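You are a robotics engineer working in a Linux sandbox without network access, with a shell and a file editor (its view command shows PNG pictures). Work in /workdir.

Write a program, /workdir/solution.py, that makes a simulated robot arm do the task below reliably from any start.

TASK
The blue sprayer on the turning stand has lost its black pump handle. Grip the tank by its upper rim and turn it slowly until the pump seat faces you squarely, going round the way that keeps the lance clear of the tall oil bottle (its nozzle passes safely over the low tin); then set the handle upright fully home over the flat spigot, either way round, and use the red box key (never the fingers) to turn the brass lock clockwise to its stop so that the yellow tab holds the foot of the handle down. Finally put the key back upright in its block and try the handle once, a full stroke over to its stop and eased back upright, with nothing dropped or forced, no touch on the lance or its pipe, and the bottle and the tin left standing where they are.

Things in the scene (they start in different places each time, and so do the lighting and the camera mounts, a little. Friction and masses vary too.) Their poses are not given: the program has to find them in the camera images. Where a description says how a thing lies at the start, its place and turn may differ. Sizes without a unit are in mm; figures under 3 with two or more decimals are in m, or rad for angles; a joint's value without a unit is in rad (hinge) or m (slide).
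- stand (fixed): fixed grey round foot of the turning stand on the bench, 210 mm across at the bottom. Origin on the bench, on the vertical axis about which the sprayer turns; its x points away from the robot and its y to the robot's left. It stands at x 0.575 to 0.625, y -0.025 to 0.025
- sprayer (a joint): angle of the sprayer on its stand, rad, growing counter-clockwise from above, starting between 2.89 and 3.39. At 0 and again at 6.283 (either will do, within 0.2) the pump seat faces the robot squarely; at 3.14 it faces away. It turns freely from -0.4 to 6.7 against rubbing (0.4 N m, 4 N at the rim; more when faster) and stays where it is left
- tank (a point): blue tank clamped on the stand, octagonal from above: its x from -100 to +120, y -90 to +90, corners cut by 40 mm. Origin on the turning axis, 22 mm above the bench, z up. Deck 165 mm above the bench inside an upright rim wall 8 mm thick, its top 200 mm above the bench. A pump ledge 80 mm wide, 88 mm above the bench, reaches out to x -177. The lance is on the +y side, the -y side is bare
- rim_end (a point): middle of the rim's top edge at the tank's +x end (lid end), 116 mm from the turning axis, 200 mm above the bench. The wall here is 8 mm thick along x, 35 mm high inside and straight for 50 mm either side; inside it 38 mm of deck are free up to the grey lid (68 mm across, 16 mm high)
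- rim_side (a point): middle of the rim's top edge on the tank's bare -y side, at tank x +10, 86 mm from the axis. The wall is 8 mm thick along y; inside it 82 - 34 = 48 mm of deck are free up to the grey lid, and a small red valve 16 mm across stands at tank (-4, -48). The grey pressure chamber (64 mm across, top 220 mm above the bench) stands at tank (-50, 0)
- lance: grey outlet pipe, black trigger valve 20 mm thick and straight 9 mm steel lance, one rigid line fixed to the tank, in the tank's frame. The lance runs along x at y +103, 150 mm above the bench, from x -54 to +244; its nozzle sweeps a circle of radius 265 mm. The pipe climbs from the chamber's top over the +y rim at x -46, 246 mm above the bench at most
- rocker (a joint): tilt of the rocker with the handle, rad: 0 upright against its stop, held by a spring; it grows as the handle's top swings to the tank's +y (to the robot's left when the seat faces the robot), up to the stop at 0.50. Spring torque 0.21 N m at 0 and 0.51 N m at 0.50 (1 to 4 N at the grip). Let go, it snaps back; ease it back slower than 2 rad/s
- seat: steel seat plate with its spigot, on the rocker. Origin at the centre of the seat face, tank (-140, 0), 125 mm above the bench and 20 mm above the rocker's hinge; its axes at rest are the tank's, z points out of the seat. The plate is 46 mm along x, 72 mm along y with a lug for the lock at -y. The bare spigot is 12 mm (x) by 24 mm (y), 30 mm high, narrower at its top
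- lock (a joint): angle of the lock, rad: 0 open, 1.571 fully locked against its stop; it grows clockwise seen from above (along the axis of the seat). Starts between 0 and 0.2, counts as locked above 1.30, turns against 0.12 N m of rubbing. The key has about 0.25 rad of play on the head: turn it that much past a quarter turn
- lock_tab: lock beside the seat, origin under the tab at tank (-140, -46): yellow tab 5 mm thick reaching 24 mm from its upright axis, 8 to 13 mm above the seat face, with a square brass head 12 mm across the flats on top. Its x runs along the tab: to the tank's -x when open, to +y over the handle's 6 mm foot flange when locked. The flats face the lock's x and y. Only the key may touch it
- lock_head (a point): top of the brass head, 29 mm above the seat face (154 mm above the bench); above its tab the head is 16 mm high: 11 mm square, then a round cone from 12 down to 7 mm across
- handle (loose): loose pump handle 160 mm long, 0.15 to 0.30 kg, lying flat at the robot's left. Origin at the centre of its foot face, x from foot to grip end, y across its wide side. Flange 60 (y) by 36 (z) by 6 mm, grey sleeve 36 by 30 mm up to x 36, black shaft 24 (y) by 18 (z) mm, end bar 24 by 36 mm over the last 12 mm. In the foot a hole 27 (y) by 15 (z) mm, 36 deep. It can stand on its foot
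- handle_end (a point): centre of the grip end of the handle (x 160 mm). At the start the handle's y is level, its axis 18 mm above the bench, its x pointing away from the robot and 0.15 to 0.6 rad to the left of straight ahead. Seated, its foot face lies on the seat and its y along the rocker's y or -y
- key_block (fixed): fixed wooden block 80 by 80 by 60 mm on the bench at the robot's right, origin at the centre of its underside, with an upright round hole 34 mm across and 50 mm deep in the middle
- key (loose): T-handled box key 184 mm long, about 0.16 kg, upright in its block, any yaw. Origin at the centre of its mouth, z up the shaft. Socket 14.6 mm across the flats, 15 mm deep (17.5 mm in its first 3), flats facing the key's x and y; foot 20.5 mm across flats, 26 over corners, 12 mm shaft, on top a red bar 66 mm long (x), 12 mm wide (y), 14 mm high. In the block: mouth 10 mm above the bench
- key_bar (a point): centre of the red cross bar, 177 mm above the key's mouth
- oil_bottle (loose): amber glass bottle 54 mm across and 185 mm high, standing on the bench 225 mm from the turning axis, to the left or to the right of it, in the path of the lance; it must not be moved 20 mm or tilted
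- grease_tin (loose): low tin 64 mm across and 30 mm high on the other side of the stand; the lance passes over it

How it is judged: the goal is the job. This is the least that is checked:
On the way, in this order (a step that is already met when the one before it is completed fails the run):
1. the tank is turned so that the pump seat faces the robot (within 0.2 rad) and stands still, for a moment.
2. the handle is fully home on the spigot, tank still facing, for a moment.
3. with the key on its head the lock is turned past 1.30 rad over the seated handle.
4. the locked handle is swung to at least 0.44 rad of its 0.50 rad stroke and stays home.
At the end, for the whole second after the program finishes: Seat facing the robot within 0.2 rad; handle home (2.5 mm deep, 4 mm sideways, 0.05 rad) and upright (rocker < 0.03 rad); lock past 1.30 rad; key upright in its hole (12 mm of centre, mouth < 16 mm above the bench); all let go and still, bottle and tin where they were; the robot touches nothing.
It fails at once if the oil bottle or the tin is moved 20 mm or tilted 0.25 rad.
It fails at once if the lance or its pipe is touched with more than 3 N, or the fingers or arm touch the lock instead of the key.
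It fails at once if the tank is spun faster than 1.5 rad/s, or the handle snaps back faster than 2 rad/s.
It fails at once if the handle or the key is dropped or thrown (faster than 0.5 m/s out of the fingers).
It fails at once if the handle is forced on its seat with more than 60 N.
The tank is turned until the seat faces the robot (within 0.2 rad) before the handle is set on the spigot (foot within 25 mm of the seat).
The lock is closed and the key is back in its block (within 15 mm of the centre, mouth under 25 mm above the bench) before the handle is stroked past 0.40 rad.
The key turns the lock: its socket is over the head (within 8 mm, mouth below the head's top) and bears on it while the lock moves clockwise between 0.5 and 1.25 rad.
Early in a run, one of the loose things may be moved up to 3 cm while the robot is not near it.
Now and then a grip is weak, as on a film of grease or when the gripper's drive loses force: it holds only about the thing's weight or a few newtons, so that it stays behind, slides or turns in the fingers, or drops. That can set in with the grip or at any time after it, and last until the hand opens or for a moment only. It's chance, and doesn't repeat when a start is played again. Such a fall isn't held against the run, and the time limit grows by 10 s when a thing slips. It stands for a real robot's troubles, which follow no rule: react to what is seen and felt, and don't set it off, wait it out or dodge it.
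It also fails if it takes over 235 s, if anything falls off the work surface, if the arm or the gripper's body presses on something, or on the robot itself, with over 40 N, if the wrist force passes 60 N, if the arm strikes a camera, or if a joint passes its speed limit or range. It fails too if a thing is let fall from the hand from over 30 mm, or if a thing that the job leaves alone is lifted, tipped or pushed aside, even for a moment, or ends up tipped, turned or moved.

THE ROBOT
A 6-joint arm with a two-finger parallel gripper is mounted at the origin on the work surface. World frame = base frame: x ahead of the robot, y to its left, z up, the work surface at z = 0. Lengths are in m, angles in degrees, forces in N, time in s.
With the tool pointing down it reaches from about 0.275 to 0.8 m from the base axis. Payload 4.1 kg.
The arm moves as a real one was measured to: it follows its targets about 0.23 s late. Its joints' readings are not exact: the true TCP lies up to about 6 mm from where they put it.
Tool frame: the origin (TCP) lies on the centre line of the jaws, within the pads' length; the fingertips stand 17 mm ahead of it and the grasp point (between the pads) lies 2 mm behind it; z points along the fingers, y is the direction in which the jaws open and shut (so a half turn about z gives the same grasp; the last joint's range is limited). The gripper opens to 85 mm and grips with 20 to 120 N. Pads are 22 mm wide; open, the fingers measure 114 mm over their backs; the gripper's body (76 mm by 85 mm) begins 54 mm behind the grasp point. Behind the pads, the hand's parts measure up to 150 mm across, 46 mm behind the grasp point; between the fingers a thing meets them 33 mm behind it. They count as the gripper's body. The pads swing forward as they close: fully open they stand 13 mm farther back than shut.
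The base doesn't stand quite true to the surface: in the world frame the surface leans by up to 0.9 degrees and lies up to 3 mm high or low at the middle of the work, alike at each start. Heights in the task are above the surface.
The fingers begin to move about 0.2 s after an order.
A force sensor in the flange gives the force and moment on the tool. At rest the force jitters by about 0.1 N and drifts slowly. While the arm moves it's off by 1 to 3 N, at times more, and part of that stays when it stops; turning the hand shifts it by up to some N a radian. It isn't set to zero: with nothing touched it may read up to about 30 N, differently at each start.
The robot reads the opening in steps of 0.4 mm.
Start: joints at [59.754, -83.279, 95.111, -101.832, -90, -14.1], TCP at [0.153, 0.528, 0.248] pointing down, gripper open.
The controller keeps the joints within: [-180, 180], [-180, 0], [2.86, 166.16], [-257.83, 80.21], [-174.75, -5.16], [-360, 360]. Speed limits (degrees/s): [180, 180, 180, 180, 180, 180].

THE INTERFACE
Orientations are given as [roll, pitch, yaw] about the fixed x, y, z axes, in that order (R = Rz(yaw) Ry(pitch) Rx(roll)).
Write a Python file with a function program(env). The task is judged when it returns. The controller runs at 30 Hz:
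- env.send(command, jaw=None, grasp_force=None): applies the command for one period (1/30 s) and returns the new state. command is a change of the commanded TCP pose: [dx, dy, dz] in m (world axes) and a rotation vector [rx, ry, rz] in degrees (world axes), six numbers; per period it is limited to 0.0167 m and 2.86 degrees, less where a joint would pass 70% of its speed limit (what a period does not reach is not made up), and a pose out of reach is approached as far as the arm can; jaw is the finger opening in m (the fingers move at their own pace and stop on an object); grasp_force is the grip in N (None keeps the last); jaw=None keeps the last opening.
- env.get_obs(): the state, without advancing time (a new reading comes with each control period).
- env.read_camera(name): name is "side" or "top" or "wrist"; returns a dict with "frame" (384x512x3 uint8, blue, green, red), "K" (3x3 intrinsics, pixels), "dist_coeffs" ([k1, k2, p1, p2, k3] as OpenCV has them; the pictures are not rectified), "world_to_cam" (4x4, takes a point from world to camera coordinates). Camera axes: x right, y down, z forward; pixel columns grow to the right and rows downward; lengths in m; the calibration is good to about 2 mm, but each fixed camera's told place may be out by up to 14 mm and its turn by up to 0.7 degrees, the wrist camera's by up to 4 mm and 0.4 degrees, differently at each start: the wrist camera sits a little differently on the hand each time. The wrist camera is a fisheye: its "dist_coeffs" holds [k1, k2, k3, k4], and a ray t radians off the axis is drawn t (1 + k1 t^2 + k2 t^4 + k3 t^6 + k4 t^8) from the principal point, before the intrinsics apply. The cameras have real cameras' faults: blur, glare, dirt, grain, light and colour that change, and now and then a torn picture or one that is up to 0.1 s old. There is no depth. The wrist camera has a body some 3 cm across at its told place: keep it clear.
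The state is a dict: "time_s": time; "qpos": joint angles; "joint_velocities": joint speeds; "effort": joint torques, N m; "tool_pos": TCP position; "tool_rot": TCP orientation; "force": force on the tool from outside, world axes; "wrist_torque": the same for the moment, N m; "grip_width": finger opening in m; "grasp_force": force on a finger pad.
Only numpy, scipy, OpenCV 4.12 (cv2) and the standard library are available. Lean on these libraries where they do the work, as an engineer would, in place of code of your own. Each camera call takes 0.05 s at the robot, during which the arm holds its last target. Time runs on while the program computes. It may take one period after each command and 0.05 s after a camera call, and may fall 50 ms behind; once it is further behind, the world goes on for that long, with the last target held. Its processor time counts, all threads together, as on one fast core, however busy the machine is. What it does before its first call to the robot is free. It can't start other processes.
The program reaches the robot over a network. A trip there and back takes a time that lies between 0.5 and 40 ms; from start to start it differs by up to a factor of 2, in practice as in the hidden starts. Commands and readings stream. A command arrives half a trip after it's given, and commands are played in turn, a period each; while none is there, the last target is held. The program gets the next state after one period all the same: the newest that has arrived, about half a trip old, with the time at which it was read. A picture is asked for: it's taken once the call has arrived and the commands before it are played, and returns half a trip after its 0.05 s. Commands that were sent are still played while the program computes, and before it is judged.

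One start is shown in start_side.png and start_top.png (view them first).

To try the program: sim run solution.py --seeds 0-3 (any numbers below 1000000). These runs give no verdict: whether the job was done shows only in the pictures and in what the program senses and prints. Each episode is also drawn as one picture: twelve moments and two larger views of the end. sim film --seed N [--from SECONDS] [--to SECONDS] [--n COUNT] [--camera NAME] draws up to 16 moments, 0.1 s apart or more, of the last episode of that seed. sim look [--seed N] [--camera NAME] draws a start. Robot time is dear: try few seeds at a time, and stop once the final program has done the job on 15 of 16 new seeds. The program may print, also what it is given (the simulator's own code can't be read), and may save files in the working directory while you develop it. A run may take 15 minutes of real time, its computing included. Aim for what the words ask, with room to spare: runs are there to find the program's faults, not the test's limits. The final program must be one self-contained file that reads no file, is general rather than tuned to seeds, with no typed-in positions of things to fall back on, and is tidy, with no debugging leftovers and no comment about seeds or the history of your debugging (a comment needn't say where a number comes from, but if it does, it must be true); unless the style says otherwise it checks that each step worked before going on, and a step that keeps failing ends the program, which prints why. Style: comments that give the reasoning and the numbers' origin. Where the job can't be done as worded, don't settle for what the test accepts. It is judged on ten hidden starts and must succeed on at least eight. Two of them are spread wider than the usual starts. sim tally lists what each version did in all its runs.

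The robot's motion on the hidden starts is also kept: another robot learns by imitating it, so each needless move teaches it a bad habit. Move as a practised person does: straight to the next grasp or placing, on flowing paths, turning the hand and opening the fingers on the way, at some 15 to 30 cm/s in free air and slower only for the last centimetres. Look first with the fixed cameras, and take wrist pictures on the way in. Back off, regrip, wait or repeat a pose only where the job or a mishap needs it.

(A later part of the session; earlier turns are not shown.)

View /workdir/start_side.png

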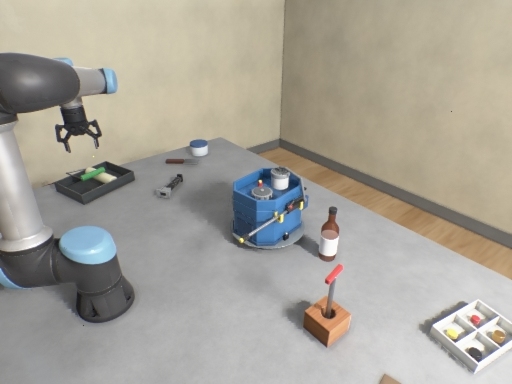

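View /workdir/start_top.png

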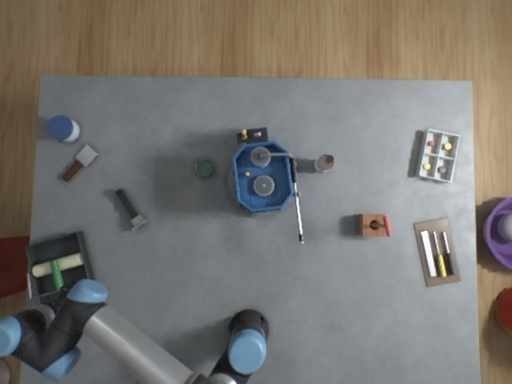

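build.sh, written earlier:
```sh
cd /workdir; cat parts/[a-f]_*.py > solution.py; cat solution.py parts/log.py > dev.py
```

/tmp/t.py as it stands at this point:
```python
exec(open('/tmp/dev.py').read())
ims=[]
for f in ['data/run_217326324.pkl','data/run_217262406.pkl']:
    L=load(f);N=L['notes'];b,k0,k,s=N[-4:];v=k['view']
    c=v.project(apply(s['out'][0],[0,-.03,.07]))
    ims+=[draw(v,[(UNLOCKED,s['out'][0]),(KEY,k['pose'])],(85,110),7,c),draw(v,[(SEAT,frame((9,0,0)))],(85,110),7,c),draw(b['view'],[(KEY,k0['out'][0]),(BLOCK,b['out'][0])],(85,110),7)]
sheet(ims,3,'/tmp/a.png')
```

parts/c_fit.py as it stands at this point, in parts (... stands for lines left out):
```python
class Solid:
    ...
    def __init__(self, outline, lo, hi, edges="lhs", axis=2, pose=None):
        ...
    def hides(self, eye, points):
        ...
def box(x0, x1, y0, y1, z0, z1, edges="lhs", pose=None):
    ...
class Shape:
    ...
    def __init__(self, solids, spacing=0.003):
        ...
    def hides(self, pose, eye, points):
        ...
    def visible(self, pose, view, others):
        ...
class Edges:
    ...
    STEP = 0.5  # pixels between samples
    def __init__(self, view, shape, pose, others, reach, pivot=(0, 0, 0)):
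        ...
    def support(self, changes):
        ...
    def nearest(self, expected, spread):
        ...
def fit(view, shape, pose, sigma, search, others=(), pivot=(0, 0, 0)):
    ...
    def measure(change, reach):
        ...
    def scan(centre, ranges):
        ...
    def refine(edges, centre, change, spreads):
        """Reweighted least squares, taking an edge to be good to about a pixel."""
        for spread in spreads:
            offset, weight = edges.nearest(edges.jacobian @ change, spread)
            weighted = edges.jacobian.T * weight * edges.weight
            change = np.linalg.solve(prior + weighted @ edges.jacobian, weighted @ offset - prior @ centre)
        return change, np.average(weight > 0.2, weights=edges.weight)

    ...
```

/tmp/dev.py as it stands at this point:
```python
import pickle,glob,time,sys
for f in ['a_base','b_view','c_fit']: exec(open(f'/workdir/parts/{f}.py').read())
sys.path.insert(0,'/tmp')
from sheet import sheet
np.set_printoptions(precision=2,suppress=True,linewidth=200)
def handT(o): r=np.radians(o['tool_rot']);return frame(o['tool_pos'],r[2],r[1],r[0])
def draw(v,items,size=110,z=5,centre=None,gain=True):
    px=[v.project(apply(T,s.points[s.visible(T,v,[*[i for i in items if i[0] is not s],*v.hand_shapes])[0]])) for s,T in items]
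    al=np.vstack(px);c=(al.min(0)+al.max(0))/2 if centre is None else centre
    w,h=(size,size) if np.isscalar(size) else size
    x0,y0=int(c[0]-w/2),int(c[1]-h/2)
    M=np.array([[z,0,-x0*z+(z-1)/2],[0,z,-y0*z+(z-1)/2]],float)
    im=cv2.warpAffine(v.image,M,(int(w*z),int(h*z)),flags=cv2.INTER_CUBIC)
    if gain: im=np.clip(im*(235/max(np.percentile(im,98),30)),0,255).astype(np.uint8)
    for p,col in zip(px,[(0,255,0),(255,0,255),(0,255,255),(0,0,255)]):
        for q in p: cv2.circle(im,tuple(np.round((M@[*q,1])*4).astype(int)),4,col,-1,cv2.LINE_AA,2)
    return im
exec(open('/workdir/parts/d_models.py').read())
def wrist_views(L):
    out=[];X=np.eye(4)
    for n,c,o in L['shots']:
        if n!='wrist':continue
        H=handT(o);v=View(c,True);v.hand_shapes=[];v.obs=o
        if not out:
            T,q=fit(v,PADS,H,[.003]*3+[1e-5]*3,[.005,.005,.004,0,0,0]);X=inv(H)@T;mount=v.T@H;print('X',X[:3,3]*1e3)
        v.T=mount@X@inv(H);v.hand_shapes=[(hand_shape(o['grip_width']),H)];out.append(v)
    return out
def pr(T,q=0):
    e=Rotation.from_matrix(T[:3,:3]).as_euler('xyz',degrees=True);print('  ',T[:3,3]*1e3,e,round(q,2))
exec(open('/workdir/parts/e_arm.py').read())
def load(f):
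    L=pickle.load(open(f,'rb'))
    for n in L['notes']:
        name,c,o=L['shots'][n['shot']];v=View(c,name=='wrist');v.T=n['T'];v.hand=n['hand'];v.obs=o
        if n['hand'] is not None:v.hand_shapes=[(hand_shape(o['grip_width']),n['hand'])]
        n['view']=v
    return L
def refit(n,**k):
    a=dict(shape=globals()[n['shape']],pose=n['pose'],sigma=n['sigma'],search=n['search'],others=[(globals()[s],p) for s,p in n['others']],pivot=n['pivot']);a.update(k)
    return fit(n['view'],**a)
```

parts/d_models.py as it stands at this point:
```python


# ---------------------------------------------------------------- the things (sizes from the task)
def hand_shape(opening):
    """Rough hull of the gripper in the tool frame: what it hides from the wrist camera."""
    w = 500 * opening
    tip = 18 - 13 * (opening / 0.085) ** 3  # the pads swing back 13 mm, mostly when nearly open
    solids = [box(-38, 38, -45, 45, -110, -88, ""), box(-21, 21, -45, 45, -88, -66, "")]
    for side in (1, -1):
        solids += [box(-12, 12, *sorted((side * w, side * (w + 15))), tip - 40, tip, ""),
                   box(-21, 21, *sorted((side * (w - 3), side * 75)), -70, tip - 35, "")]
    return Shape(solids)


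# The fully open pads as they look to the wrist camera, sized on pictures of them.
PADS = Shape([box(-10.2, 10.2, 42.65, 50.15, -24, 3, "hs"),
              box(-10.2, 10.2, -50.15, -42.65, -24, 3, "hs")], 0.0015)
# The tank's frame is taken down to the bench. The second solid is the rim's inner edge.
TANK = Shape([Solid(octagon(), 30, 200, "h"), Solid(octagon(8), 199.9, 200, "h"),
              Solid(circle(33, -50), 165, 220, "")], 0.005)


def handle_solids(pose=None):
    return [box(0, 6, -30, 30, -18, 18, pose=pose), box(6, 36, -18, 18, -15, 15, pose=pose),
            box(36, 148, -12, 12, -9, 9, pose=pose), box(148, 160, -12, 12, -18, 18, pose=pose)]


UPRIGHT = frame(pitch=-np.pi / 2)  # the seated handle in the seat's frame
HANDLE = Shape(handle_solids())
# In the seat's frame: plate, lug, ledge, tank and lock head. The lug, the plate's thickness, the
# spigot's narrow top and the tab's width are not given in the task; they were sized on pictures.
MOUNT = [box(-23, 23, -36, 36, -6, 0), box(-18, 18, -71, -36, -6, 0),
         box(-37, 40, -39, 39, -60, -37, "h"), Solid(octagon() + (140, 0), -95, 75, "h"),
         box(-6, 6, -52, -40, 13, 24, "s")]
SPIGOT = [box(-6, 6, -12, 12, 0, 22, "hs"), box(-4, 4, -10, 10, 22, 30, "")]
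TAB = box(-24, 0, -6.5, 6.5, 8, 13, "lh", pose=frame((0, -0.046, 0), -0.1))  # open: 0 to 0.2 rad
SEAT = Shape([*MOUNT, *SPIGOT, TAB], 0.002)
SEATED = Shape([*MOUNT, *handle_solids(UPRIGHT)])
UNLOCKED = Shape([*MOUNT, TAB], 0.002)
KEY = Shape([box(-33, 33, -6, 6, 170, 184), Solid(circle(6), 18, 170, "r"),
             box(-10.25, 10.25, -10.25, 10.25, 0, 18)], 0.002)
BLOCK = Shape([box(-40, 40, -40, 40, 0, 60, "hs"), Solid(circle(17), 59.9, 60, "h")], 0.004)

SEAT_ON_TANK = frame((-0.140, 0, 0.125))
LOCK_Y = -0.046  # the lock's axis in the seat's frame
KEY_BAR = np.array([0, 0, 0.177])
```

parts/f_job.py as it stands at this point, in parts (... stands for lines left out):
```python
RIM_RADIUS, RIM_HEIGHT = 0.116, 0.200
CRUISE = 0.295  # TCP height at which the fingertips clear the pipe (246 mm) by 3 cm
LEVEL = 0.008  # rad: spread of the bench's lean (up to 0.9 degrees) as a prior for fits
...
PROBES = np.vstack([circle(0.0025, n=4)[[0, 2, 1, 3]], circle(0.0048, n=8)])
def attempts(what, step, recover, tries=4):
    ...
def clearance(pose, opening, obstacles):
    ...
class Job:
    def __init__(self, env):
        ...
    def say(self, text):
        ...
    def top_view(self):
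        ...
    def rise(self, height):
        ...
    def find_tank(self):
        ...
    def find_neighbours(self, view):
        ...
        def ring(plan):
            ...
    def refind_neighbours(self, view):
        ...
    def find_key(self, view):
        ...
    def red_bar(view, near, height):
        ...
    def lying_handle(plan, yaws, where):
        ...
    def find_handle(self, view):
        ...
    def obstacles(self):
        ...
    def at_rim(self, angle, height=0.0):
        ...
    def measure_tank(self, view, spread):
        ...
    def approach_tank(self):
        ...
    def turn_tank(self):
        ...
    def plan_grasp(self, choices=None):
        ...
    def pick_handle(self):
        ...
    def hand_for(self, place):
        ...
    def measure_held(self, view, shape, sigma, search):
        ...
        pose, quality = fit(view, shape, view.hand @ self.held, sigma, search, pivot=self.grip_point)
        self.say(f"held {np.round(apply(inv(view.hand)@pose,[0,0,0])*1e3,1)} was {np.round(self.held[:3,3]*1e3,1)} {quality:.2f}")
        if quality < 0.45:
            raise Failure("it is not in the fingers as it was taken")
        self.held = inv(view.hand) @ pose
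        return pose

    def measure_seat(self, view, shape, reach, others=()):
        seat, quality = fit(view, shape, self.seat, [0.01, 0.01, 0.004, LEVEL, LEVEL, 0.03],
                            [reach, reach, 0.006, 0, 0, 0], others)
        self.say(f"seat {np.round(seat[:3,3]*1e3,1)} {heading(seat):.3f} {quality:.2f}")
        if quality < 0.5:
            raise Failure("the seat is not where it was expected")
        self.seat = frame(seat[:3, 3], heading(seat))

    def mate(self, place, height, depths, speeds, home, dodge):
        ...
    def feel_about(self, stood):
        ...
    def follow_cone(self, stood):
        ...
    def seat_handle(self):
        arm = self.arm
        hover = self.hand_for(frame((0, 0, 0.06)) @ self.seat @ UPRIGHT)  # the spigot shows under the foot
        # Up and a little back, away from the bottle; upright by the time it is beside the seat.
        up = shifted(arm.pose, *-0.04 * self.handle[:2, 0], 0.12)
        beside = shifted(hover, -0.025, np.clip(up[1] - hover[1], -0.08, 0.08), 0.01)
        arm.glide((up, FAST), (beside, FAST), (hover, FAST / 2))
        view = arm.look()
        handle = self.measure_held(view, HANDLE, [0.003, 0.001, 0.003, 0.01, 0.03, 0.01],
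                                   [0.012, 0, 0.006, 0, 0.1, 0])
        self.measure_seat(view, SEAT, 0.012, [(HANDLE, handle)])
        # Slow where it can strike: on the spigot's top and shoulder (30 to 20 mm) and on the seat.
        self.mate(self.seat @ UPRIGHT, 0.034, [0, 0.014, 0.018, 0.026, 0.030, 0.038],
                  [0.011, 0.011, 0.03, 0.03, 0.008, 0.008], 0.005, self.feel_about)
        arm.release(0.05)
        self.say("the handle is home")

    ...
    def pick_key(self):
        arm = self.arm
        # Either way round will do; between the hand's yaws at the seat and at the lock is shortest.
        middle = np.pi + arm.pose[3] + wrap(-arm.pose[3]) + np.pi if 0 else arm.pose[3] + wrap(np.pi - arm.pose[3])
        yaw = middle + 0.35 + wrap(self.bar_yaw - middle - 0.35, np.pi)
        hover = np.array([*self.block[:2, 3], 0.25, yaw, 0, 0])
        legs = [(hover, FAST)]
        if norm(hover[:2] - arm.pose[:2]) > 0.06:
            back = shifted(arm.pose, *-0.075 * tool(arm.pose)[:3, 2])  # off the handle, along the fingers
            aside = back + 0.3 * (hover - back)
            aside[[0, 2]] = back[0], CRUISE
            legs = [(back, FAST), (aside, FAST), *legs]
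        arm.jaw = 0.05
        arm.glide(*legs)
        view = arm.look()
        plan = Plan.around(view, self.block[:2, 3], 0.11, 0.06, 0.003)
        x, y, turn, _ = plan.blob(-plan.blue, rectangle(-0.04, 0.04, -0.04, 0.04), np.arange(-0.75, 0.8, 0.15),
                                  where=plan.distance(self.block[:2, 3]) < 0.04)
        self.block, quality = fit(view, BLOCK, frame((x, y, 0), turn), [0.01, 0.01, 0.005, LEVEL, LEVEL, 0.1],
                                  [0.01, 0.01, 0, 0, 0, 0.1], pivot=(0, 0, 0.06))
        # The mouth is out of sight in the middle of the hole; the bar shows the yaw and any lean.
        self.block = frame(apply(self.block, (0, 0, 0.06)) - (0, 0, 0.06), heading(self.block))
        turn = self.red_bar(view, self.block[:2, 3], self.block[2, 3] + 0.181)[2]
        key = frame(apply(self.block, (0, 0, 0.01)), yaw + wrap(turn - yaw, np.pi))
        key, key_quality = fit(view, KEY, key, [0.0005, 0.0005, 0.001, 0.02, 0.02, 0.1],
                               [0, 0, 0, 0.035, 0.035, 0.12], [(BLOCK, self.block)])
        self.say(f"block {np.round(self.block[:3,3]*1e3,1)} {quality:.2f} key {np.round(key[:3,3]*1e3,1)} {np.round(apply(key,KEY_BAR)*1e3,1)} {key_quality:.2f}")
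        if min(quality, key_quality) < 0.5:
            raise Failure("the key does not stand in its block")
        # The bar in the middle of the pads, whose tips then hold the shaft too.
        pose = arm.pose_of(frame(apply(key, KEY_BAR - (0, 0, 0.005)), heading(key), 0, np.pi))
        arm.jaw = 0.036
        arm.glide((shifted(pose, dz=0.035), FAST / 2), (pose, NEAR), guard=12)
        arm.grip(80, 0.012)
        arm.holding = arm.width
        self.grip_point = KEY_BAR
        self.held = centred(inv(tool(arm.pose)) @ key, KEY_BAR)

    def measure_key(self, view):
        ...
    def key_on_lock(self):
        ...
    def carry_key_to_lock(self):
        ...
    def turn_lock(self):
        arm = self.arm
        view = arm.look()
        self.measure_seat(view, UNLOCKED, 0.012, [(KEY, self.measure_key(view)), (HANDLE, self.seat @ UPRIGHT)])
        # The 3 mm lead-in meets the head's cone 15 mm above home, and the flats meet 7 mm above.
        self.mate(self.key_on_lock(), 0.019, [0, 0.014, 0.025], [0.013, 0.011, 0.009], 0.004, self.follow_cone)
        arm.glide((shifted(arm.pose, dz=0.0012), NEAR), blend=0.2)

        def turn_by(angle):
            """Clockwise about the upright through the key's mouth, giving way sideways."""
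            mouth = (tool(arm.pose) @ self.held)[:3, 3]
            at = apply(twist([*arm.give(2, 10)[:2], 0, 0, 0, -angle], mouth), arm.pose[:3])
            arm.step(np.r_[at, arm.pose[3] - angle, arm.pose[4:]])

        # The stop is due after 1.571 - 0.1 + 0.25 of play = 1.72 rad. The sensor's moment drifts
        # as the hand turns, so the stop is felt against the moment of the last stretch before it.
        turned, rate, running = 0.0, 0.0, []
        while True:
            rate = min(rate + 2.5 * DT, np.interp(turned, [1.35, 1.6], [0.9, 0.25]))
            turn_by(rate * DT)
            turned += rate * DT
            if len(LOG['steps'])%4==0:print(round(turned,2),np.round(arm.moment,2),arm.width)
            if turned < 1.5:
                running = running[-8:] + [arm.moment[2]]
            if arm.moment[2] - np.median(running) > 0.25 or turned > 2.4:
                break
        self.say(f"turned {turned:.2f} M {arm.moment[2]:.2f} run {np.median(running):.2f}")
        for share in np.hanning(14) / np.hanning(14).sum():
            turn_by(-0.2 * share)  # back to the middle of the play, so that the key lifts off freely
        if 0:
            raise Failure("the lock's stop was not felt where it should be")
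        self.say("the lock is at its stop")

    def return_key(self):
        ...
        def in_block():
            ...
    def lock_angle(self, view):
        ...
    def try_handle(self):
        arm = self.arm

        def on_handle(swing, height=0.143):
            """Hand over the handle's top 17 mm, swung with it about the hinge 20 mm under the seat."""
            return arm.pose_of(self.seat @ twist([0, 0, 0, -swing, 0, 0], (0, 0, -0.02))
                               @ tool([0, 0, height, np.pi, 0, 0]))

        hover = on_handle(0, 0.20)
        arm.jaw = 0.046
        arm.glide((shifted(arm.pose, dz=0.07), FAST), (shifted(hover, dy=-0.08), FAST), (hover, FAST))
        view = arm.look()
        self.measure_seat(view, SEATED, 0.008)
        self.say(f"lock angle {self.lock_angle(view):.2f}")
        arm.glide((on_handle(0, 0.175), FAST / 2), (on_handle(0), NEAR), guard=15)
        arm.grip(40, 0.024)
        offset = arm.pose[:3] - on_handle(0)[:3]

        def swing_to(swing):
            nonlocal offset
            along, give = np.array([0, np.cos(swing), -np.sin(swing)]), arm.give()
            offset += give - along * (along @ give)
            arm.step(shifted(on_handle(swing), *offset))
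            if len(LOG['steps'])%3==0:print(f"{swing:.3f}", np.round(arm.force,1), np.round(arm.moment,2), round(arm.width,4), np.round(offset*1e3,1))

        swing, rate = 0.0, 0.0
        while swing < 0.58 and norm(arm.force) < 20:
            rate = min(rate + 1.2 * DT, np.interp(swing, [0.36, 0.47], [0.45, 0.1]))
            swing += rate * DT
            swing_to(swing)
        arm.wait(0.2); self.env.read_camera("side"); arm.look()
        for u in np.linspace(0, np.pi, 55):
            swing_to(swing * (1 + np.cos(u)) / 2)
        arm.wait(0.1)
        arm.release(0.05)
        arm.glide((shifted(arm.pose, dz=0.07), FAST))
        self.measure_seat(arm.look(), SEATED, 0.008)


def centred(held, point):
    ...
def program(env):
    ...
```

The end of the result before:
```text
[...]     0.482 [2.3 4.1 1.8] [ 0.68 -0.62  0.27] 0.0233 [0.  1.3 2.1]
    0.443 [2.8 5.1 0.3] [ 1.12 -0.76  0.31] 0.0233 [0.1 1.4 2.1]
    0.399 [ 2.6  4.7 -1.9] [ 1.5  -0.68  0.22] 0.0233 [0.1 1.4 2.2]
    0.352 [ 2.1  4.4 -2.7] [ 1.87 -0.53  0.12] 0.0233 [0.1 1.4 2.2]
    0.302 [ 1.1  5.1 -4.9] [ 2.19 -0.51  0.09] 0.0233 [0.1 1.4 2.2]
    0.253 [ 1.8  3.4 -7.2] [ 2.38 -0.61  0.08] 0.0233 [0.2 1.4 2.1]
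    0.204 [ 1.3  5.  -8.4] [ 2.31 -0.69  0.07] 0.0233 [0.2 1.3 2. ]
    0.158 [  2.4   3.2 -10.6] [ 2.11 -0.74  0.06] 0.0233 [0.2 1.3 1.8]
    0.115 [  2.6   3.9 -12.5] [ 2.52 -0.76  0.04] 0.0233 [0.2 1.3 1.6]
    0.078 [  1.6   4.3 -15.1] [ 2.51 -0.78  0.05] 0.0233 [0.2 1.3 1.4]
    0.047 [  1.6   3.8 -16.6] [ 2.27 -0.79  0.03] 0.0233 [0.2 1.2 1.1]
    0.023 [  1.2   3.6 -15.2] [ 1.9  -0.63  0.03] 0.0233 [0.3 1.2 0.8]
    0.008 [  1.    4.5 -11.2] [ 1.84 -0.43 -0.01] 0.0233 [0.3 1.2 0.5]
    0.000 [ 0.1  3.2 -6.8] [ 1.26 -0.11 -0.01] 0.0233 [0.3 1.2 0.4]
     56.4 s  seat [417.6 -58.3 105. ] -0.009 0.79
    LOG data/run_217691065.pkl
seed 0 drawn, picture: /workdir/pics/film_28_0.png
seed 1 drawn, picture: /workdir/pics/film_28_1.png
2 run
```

```bash
cd /workdir; cat > /tmp/t.py <<'E'
exec(open('/tmp/dev.py').read())
ims=[]
for f in ['data/run_217696267.pkl','data/run_217691065.pkl']:
    L=load(f);N=L['notes'];s=N[-2];v=s['view'];pr(s['pose']);pr(s['out'][0])
    c=v.project(apply(s['pose'],[0,-.01,.07]))
    ims+=[draw(v,[(SEATED,s['out'][0])],(85,110),7,c),draw(v,[(SEAT,frame((9,0,0)))],(85,110),7,c),draw(N[-1]['view'],[(SEAT,frame((9,0,0)))],(85,110),7,c)]
sheet(ims,3,'/tmp/a.png')
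E
python3 /tmp/t.py
```

View /tmp/a.png

```text
   [424.3  -11.95 125.53] [ 0.    0.   -0.89] 0
   [424.69 -14.89 125.32] [-0.06  0.52 -2.06] 0
   [409.71 -48.67 127.47] [0.   0.   0.65] 0
   [416.03 -54.57 110.49] [-0.59  0.05 -0.81] 0
```

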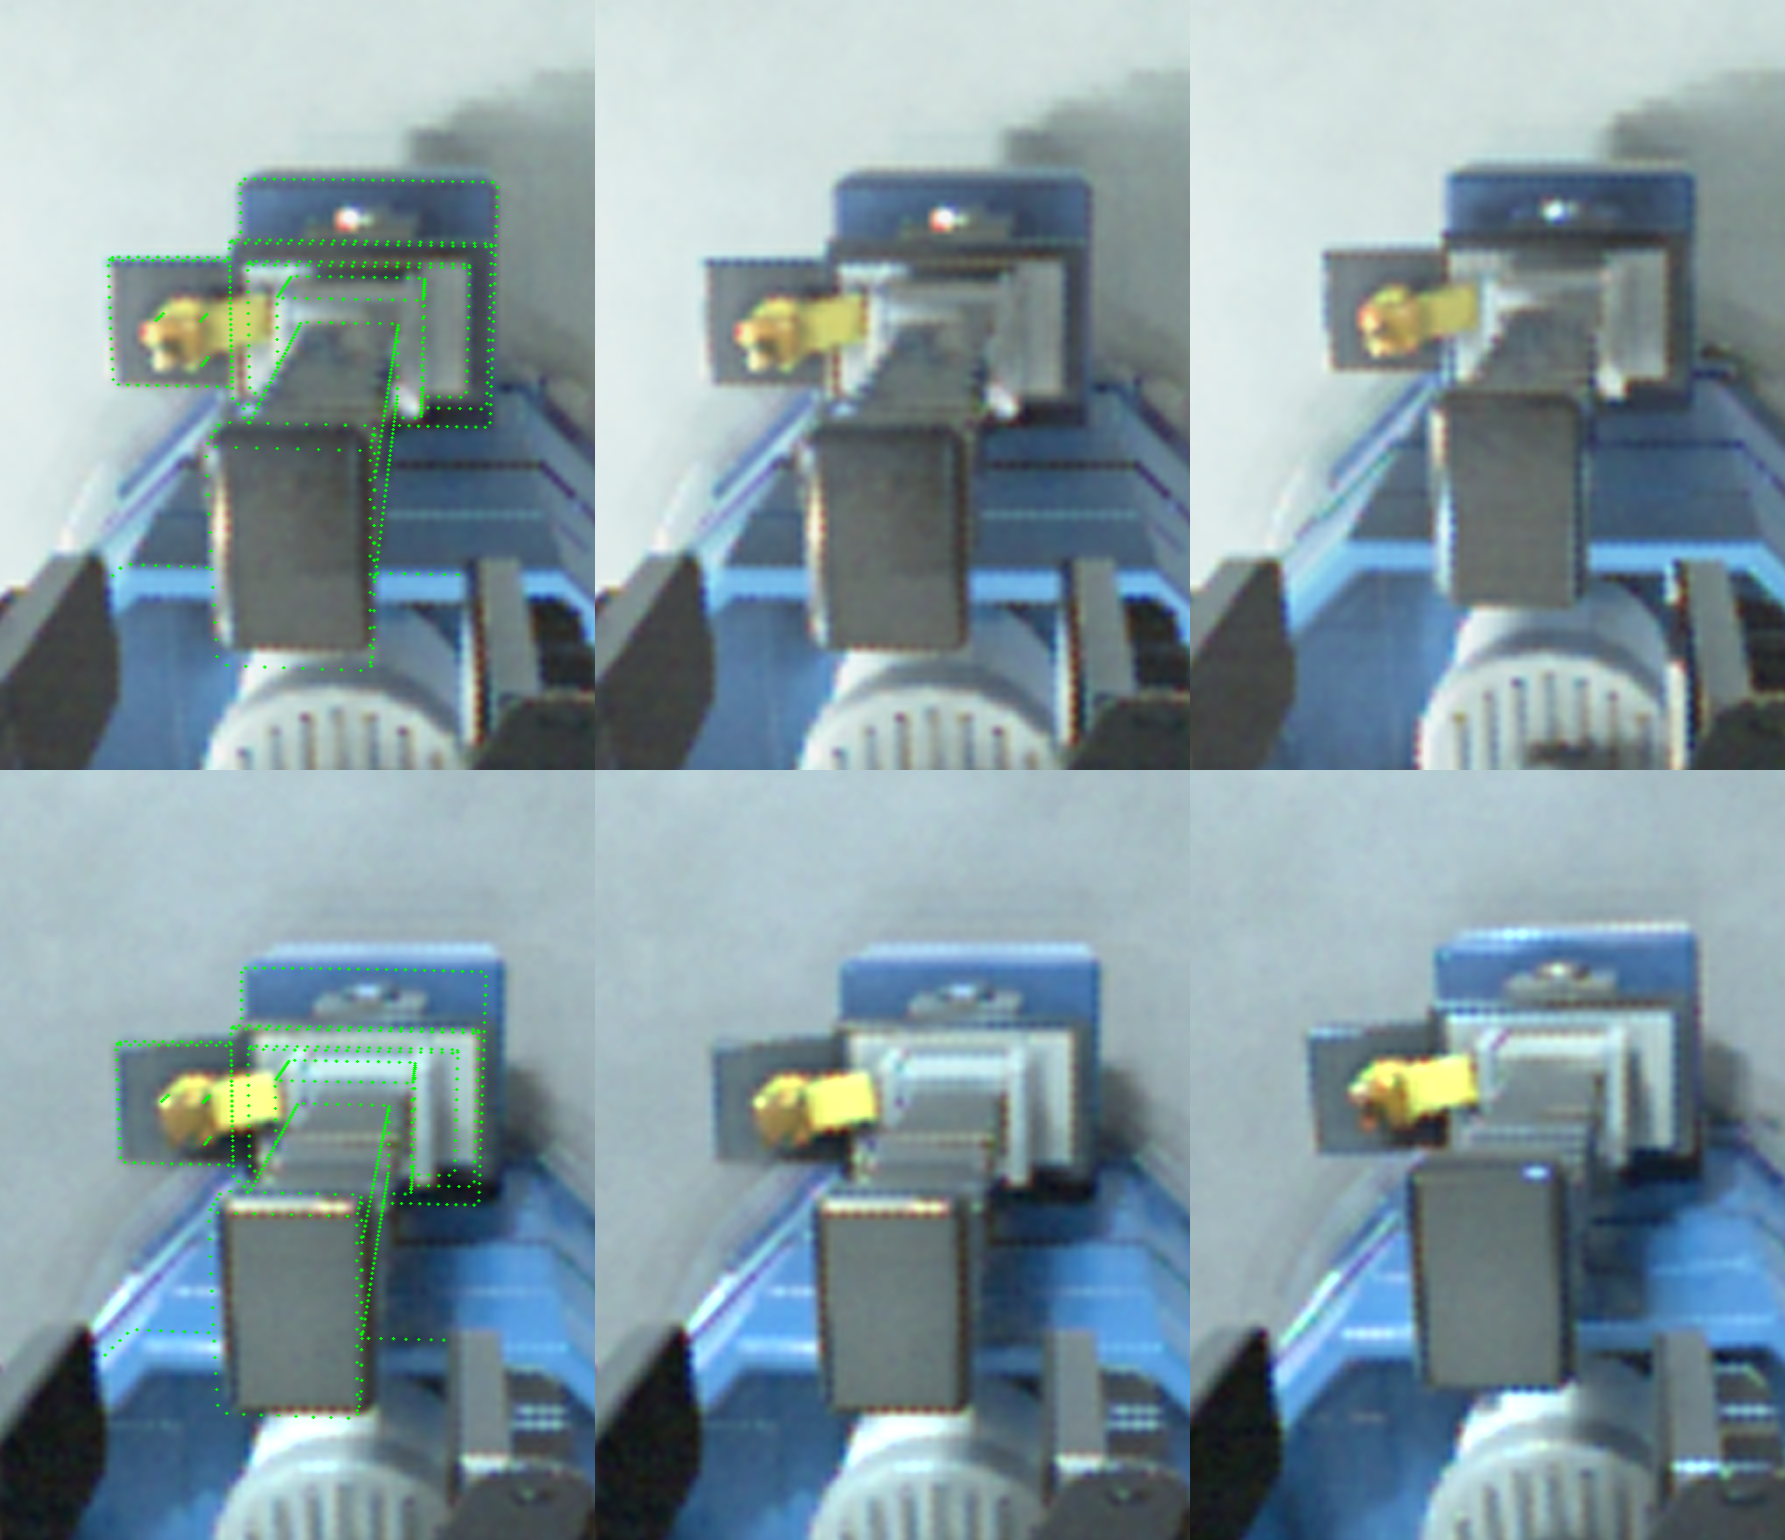

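```bash
cd /workdir; python3 - <<'E'
exec(open('/tmp/ed.py').read())
sub('c_fit.py','''        """Reweighted least squares, taking an edge to be good to about a pixel."""''','''        """Reweighted least squares. Neighbouring points share their errors, so all together count
        as 100 measurements good to a pixel, however many there are."""''')
sub('c_fit.py','weighted = edges.jacobian.T * weight * edges.weight','weighted = edges.jacobian.T * weight * edges.weight * 100 / edges.weight.sum()')
sub('d_models.py','KEY = Shape([box(-33, 33, -6, 6, 170, 184)','KEY = Shape([box(-32.5, 32.5, -5.5, 5.5, 170.5, 183.5)')
f='f_job.py'
s=open('parts/f_job.py').read()
a=s.index('        # The stop is due after');b=s.index('        self.say(f"turned')
s=s[:a]+'''        turned, rate, felt = 0.0, 0.0, []
        while turned < 2.05:
            rate = min(rate + 2.5 * DT, np.interp(turned, [1.45, 1.7], [0.9, 0.3]))
            turn_by(rate * DT)
            turned += rate * DT
            felt.append(arm.moment[2])
            if turned > 1.75 and np.mean(felt[-3:]) - np.median(felt[-22:-7]) > 0.03:
                break
        print(np.round(felt[::2],2))
'''+s[b:]
s=s.replace(' run {np.median(running):.2f}','')
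a=s.index('        arm.grip(40, 0.024)');b=s.index('        for u in np.linspace(0, np.pi, 55)')
s=s[:a]+'''        arm.grip(70, 0.024)
        offset = arm.pose[:3] - on_handle(0)[:3]

        def swing_to(swing):
            nonlocal offset
            along, give = np.array([0, np.cos(swing), -np.sin(swing)]), arm.give(2)
            offset += give - along * (along @ give)
            arm.step(shifted(on_handle(swing), *offset) + (0, 0, 0, 0, 0, 0.06 * swing))
            if len(LOG['steps'])%3==0:print(f"{swing:.3f}", np.round(arm.force,1), np.round(arm.moment,2), round(arm.width,4), np.round(offset*1e3,1))
            return arm.force @ (0, np.sin(swing), np.cos(swing))

        swing, rate, least = 0.0, 0.0, np.inf
        while swing < 0.55 and norm(arm.force) < 25:
            rate = min(rate + 1.2 * DT, np.interp(swing, [0.38, 0.48], [0.45, 0.1]))
            swing += rate * DT
            push = swing_to(swing)
            if swing > 0.46:
                least = min(least, push)
                if push > least + 4:
                    break
        self.say(f"stroke {swing:.3f}")
'''+s[b:]
s=s.replace('''    def measure_seat(self, view, shape, reach, others=()):
        seat, quality = fit(view, shape, self.seat, [0.01, 0.01, 0.004, LEVEL, LEVEL, 0.03],
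                            [reach, reach, 0.006, 0, 0, 0], others)''','''    def measure_seat(self, view, shape, height_error, others=()):
        seat, quality = fit(view, shape, self.seat, [0.01, 0.01, height_error, LEVEL, LEVEL, 0.03],
                            [0.012, 0.012, 1.5 * height_error, 0, 0, 0], others)''').replace('SEAT, 0.012,','SEAT, 0.004,').replace('UNLOCKED, 0.012,','UNLOCKED, 0.0015,').replace('SEATED, 0.008','SEATED, 0.0007')
s=s.replace('''        arm.glide((shifted(arm.pose, dz=0.07), FAST))
        self.measure_seat(arm.look(), SEATED, 0.0007)''','''        arm.glide((shifted(arm.pose, dz=0.06), FAST))
        view = arm.look()
        self.measure_seat(view, SEATED, 0.0007)
        self.say(f"lock angle {self.lock_angle(view):.2f}")''')
s=s.replace("        self.grip_point = KEY_BAR\n","        self.grip_point = KEY_BAR\n        arm.look()\n")
open('parts/f_job.py','w').write(s)
E
python3 - <<'E'
import numpy as np
from scipy.spatial.transform import Rotation as R
# sign check of the extra roll: swing is a turn about world -x
M=(R.from_rotvec([-.3,0,0])*R.from_euler('xyz',[np.pi,0,np.pi])).as_euler('xyz');print((M[0]-np.pi+np.pi)%(2*np.pi)-np.pi)
E
sh build.sh;  sim run dev.py --seeds 0-3 > /tmp/out.txt; cat /tmp/out.txt
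```

```text
0.2999999999999998
seed 0: ran (56.52 s, 0.39 s of it while the program computed)
  peaks (forces smoothed over 0.04 s; joint_speed as a share of its limit): {'wrist_N': 11.16, 'joint_speed': 0.46}
  printed:
      3.0 s  tank at [ 0.5626 -0.0173  0.2033] angle 2.908
     11.0 s  tank at [ 0.5628 -0.0189  0.2024] angle 6.261 [-0.17646235 -0.53494473 -3.44268648]
     11.0 s  the seat faces the robot
     11.0 s  grasp 0.057 (np.float64(0.7853981633974483), 0.09, 0.046)
     14.2 s  handle [0.3307 0.3409 0.0212] 0.83
     14.2 s  grasp 0.057 (np.float64(0.7853981633974483), 0.09, 0.046)
     19.5 s  held [58.8 -0.5 65.2] was [58.   0.  69.3] 0.91
     19.5 s  seat [424.6 -14.5 127. ] -0.018 0.91
     21.6 s  mate left 23.9 True moved [0.1 0. ] F [-1.9  1.   7.8] M [ 0.16 -0.96  0.11]
     24.4 s  mate left 2.5 True moved [-2.6  0.7] F [-0.1  1.4  7.5] M [ 0.22 -1.2   0.22]
     24.8 s  the handle is home
     27.6 s  block [ 550.  -424.1    3.7] 0.87 key [ 549.9 -424.2   13.2] [ 548.7 -423.1  190.2] 0.88
     32.4 s  held [ -0.7  -0.4 170. ] was [ -0.7   0.  172. ] 0.84
     32.4 s  seat [424.  -12.1 126.1] -0.015 0.87
     34.6 s  mate left 8.9 True moved [ 0. -0.] F [-0.2 -0.1  9. ] M [0.  0.2 0. ]
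     34.7 s  push [-0.39 -0.57]
     35.8 s  mate left 2.2 True moved [-1.3 -1.6] F [-0.5 -0.2  9.7] M [0.04 0.31 0.  ]
    [-0.   -0.01  0.01  0.    0.01  0.01  0.01  0.01  0.02  0.01  0.04  0.11
      0.14  0.15  0.16  0.16  0.16  0.16  0.16  0.16  0.18  0.18  0.18  0.19
      0.19  0.19  0.19  0.18  0.19  0.18  0.19  0.19  0.19  0.2   0.2   0.2
      0.21  0.21  0.2   0.21  0.2   0.2   0.2   0.21  0.21  0.23  0.24]
     39.0 s  turned 1.97 M 0.24
     39.5 s  the lock is at its stop
     42.2 s  held [ -0.7  -0.4 168.3] was [ -0.7   0.  172. ] 0.84
     42.2 s  block [ 548.9 -424.4    3.7] 0.99
     45.1 s  mate left -0.4 True moved [0. 0.] F [-0.3  0.3  7. ] M [0.23 0.16 0.  ]
     45.5 s  the key is back
     48.0 s  seat [424.  -14.7 126.1] -0.028 0.88
     48.0 s  lock angle 1.52
    0.008 [-0.  -0.2  0.7] [-0.08  0.12 -0.01] 0.0233 [ 0. -0.  0.]
    0.028 [-0.3 -1.3  3. ] [-0.15  0.19  0.02] 0.0233 [0. 0. 0.]
    0.060 [-0.9 -0.9  6.6] [0.06 0.43 0.02] 0.0233 [-0.   0.   0.2]
    0.103 [ 0.1 -0.1  7.5] [ 0.39  0.29 -0.01] 0.0233 [-0.   0.   0.4]
    0.148 [-0.5  1.3  9. ] [ 0.74  0.08 -0.06] 0.0233 [-0.   0.1  0.7]
    0.193 [0.7 1.5 9.2] [ 0.95 -0.11 -0.06] 0.0233 [-0.   0.1  1. ]
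    0.238 [ 1.   2.1 10. ] [ 1.05 -0.19 -0.06] 0.0233 [-0.   0.2  1.3]
    0.283 [-0.   2.5  9. ] [ 1.03 -0.26 -0.03] 0.0233 [-0.   0.3  1.7]
    0.328 [1.2 2.6 6.2] [ 1.34 -0.64  0.05] 0.0233 [-0.   0.4  2. ]
    0.373 [2.1 3.3 3.3] [ 1.66 -0.93  0.17] 0.0233 [0.  0.4 2.1]
    0.414 [2.5 2.9 1.7] [ 2.04 -1.07  0.24] 0.0233 [0.1 0.5 2.2]
    0.444 [1.7 2.9 0.2] [ 2.35 -1.13  0.3 ] 0.0233 [0.1 0.5 2.2]
    0.464 [ 2.7  2.6 -2. ] [ 2.6  -1.09  0.29] 0.0233 [0.2 0.5 2.3]
    0.478 [ 2.2  1.9 -3.4] [ 2.84 -0.98  0.26] 0.0233 [0.2 0.5 2.2]
    0.488 [ 1.9  2.1 -3.5] [ 3.03 -0.85  0.19] 0.0233 [0.2 0.5 2.2]
    0.498 [ 1.5  2.5 -2.9] [ 3.2  -0.71  0.13] 0.0233 [0.3 0.4 2.1]
    0.508 [ 1.4  2.7 -2.9] [ 3.23 -0.6   0.11] 0.0233 [0.3 0.4 2.1]
    0.518 [ 1.2  3.2 -2.6] [ 3.29 -0.53  0.08] 0.0233 [0.3 0.4 2.1]
    0.528 [ 1.3  3.1 -2.5] [ 3.33 -0.49  0.09] 0.0233 [0.3 0.4 2.1]
    0.538 [0.1 0.7 0. ] [ 2.83 -0.29 -0.01] 0.0233 [0.3 0.4 2.1]
    0.548 [-0.2 -1.8  2.6] [ 2.33 -0.09 -0.12] 0.0233 [0.3 0.4 2.1]
     51.8 s  stroke 0.551
    0.551 [-1.6 -2.7  5.7] [ 1.98  0.06 -0.29] 0.0233 [0.3 0.4 2.1]
    0.544 [-1.4 -3.3  6.8] [ 2.    0.05 -0.38] 0.0233 [0.3 0.5 2.2]
    0.529 [-0.7 -3.   3. ] [ 2.3  -0.2  -0.26] 0.0233 [0.3 0.6 2.3]
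    0.506 [ 0.8  0.1 -1.5] [ 3.08 -0.55 -0.1 ] 0.0233 [0.3 0.6 2.3]
    0.476 [ 1.6  2.7 -5.1] [ 3.57 -0.87  0.18] 0.0233 [0.3 0.5 2.3]
    0.440 [ 1.7  2.3 -2.7] [ 3.1  -0.81  0.19] 0.0233 [0.3 0.5 2.2]
    0.399 [ 1.7  2.4 -1. ] [ 2.71 -0.75  0.18] 0.0233 [0.3 0.5 2.2]
    0.355 [ 1.7  2.  -0.1] [ 2.27 -0.72  0.17] 0.0233 [0.4 0.5 2.2]
    0.308 [ 2.1  1.9 -0.4] [ 1.78 -0.69  0.09] 0.0233 [0.4 0.5 2.2]
    0.260 [ 1.9  1.  -0.4] [ 1.26 -0.66  0.12] 0.0233 [0.5 0.5 2.2]
    0.212 [ 1.2 -0.6 -0.3] [ 0.73 -0.54  0.06] 0.0233 [0.5 0.5 2.2]
    0.166 [ 0.5 -2.  -0.9] [ 0.25 -0.44  0.02] 0.0233 [0.5 0.5 2.2]
    0.124 [-0.3 -1.9 -1.7] [ 0.03 -0.21 -0.02] 0.0233 [0.5 0.5 2.2]
    0.086 [ 0.6 -2.4 -2.7] [-0.08 -0.09 -0.03] 0.0233 [0.5 0.5 2.2]
    0.055 [-0.6 -2.4 -4.4] [-0.14 -0.02 -0.03] 0.0233 [0.5 0.5 2.1]
    0.029 [-0.8 -1.3 -5.4] [-0.2   0.04 -0.02] 0.0233 [0.5 0.5 1.9]
    0.012 [-0.8 -1.7 -5.2] [-0.2   0.08 -0.02] 0.0233 [0.5 0.5 1.8]
    0.002 [-0.2 -0.  -3. ] [ 0.03 -0.02 -0.01] 0.0233 [0.5 0.5 1.6]
     55.1 s  seat [423.9 -14.9 126.2] -0.024 0.90
     55.1 s  lock angle 1.54
    LOG data/run_217893029.pkl
seed 1: ran (17.73 s, 0.33 s of it while the program computed)
  peaks (forces smoothed over 0.04 s; joint_speed as a share of its limit): {'wrist_N': 25.0, 'joint_speed': 0.47}
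  printed:
      3.1 s  tank at [ 0.5508 -0.0464  0.2014] angle 3.365
     11.1 s  tank at [ 0.5441 -0.0424  0.1987] angle 0.018 [-2.02214164 -1.72776183 -3.15858884]
     11.1 s  the seat faces the robot
     11.1 s  grasp 0.007 (np.float64(0.7853981633974483), 0.1, 0.036)
     14.0 s  handle [0.5075 0.2317 0.0222] 0.92
     14.0 s  grasp 0.004 (np.float64(0.7853981633974483), 0.09, 0.036)
    Stopped: it slipped out of the fingers
    LOG data/run_217851184.pkl
seed 2: ran (17.1 s, 0.26 s of it while the program computed)
  peaks (forces smoothed over 0.04 s; joint_speed as a share of its limit): {'wrist_N': 12.24, 'joint_speed': 0.35}
  printed:
      2.9 s  tank at [0.5873 0.0164 0.2058] angle 2.939
     10.3 s  tank at [0.5788 0.0186 0.2015] angle 0.009 [-1.05547476  0.81370637 -3.17647962]
     10.3 s  the seat faces the robot
     10.3 s  grasp 0.055 (np.float64(0.7853981633974483), 0.09, 0.046)
     13.3 s  handle [0.3888 0.3542 0.0234] 0.91
     13.3 s  grasp 0.060 (np.float64(0.7853981633974483), 0.09, 0.046)
    Stopped: it slipped out of the fingers
    LOG data/run_217851903.pkl
seed 3: ran (53.62 s, 0.55 s of it while the program computed)
  peaks (forces smoothed over 0.04 s; joint_speed as a share of its limit): {'wrist_N': 11.93, 'joint_speed': 0.52}
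  printed:
      2.9 s  tank at [0.5635 0.0462 0.2037] angle 3.186
     10.5 s  tank at [0.5616 0.045  0.2015] angle 6.265 [-0.18780704  1.47343992 -3.23630423]
     10.5 s  the seat faces the robot
     10.5 s  grasp 0.003 (np.float64(0.6632251157578453), 0.075, 0.046)
     13.3 s  handle [0.4756 0.3579 0.0209] 0.88
     13.3 s  grasp 0.010 (np.float64(0.6632251157578453), 0.075, 0.046)
     18.6 s  held [55.1 -0.2 48. ] was [54.2 -0.  52.5] 0.94
     18.6 s  seat [424.8  48.4 129.2] -0.011 0.88
     22.1 s  mate left 1.2 True moved [ 0.1 -0. ] F [-1.5  0.4  8.5] M [-0.03 -1.3   0.07]
     22.5 s  the handle is home
     25.8 s  block [ 516.5 -295.1    3.4] 0.84 key [ 516.7 -295.2   12.7] [ 515.8 -295.1  189.7] 0.67
     30.4 s  held [ -0.2  -0.2 170.4] was [ -0.2  -0.  172. ] 0.78
     30.4 s  seat [424.   48.3 127.5] 0.004 0.90
     33.4 s  mate left 0.7 True moved [ 0.1 -0. ] F [-0.4 -0.5 11. ] M [0.05 0.3  0.  ]
    [0.   0.01 0.   0.   0.01 0.01 0.02 0.01 0.04 0.1  0.13 0.13 0.13 0.13
     0.13 0.12 0.13 0.13 0.12 0.13 0.13 0.12 0.13 0.13 0.12 0.12 0.12 0.12
     0.12 0.12 0.12 0.12 0.12 0.12 0.11 0.11 0.11 0.11 0.12 0.11 0.11 0.11
     0.11 0.11 0.12 0.14 0.15]
     36.6 s  turned 1.97 M 0.15
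     37.1 s  the lock is at its stop
     39.6 s  held [ -0.2  -0.  170.6] was [ -0.2  -0.  172. ] 0.83
     39.6 s  block [ 516.  -296.8    3.8] 0.99
     42.5 s  mate left -0.9 True moved [ 0.1 -0. ] F [-0.3  0.8  7.9] M [ 0.26  0.18 -0.01]
     42.9 s  the key is back
     45.1 s  seat [425.3  48.4 127.5] -0.018 0.85
     45.1 s  lock angle 1.52
    0.001 [ 0.1 -0.2  2.3] [-0.02  0.01  0.  ] 0.0233 [0. 0. 0.]
    0.013 [-0.3 -0.7  3.1] [-0.06  0.07  0.01] 0.0233 [0.  0.  0.1]
    0.037 [-0.6 -1.1  5.9] [-0.04  0.25  0.02] 0.0233 [0.  0.  0.2]
    0.073 [-0.1 -1.   6.8] [0.18 0.21 0.02] 0.0233 [0.  0.  0.4]
    0.118 [-0.2 -0.1  8. ] [ 0.51  0.02 -0.01] 0.0233 [0.  0.  0.7]
    0.163 [0.1 2.5 8.7] [ 0.87 -0.19 -0.  ] 0.0233 [0.  0.1 0.9]
    0.208 [0.9 2.4 9.3] [ 1.1  -0.32  0.01] 0.0233 [0.  0.1 1.3]
    0.253 [0.8 1.6 7.9] [ 1.11 -0.41  0.06] 0.0233 [0.  0.2 1.6]
    0.298 [1.4 2.4 4.1] [ 1.45 -0.69  0.16] 0.0233 [0.  0.3 1.8]
    0.343 [2.1 2.4 2.2] [ 1.73 -0.85  0.23] 0.0233 [0.  0.3 1.9]
    0.388 [2.  3.  0.5] [ 2.02 -0.9   0.28] 0.0233 [0.1 0.3 1.9]
    0.425 [ 2.2  2.9 -1.4] [ 2.33 -0.92  0.36] 0.0233 [0.1 0.4 2. ]
    0.451 [ 1.2  3.3 -2.8] [ 2.62 -0.9   0.38] 0.0233 [0.2 0.4 2. ]
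    0.469 [ 1.5  3.  -3.7] [ 2.89 -0.84  0.36] 0.0233 [0.2 0.3 2. ]
    0.481 [ 1.5  3.3 -4.4] [ 3.11 -0.77  0.34] 0.0233 [0.2 0.3 1.9]
    0.491 [ 1.3  3.7 -5. ] [ 3.26 -0.67  0.3 ] 0.0233 [0.2 0.3 1.8]
    0.501 [ 1.   3.7 -4.8] [ 3.33 -0.58  0.29] 0.0233 [0.2 0.2 1.7]
    0.511 [ 0.5  3.7 -4.3] [ 3.33 -0.47  0.28] 0.0233 [0.2 0.2 1.7]
    0.521 [ 0.1  2.9 -3.9] [ 3.17 -0.39  0.16] 0.0233 [0.2 0.2 1.6]
    0.531 [-0.3  2.4 -2. ] [ 2.91 -0.24  0.1 ] 0.0233 [0.2 0.1 1.6]
    0.541 [-1.1  0.2  0.9] [ 2.36 -0.02  0.01] 0.0233 [0.2 0.1 1.6]
     49.0 s  stroke 0.548
    0.548 [-1.2 -2.2  4.2] [ 1.92  0.15 -0.06] 0.0233 [0.2 0.2 1.6]
    0.544 [-1.8 -1.7  6.6] [ 1.85  0.19 -0.19] 0.0233 [0.2 0.2 1.7]
    0.532 [-0.9 -2.3  4.1] [ 2.08  0.   -0.13] 0.0233 [0.2 0.3 1.9]
    0.511 [-0.3 -0.3  0.3] [ 2.74 -0.31  0.02] 0.0233 [0.2 0.3 1.9]
    0.484 [ 0.9  4.2 -4.8] [ 3.62 -0.63  0.25] 0.0233 [0.2 0.3 1.9]
    0.450 [ 0.9  4.3 -3.8] [ 3.14 -0.61  0.32] 0.0233 [0.2 0.3 1.8]
    0.411 [ 1.1  3.3 -2.6] [ 2.78 -0.55  0.28] 0.0233 [0.2 0.3 1.8]
    0.368 [ 0.6  3.3 -0.8] [ 2.35 -0.5   0.25] 0.0233 [0.2 0.3 1.8]
    0.322 [ 0.8  2.6 -0.1] [ 1.86 -0.45  0.17] 0.0233 [0.2 0.3 1.8]
    0.274 [0.2 1.  0.5] [ 1.34 -0.43  0.16] 0.0233 [0.2 0.3 1.8]
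    0.226 [0.9 0.  0.2] [ 0.8  -0.39  0.12] 0.0233 [0.2 0.3 1.8]
    0.180 [-0.6 -0.4  0.9] [ 0.28 -0.34  0.08] 0.0233 [0.2 0.3 1.8]
    0.137 [-0.1 -1.3  0.8] [ 0.   -0.17  0.02] 0.0233 [0.2 0.3 1.8]
    0.098 [-0.8 -1.4  1. ] [-0.1  -0.03 -0.  ] 0.0233 [0.2 0.3 1.8]
    0.064 [-0.8 -1.3 -0.2] [-0.16 -0.   -0.  ] 0.0233 [0.2 0.3 1.8]
    0.037 [-0.6 -1.6 -1. ] [-0.22  0.02 -0.01] 0.0233 [0.2 0.3 1.8]
    0.017 [-0.9 -1.6 -2.5] [-0.41  0.06 -0.  ] 0.0233 [0.2 0.3 1.8]
    0.004 [-0.4  0.1 -3.1] [-0.06  0.02 -0.  ] 0.0233 [0.2 0.3 1.7]
    0.000 [-0.3  0.  -2.5] [-0.   -0.01  0.  ] 0.0233 [0.2 0.3 1.6]
     52.2 s  seat [425.2  47.9 127.5] -0.008 0.88
     52.2 s  lock angle 1.52
    LOG data/run_217890501.pkl
seed 0 drawn, picture: /workdir/pics/film_32_0.png
seed 1 drawn, picture: /workdir/pics/film_32_1.png
seed 2 drawn, picture: /workdir/pics/film_32_2.png
seed 3 drawn, picture: /workdir/pics/film_32_3.png
4 run
```

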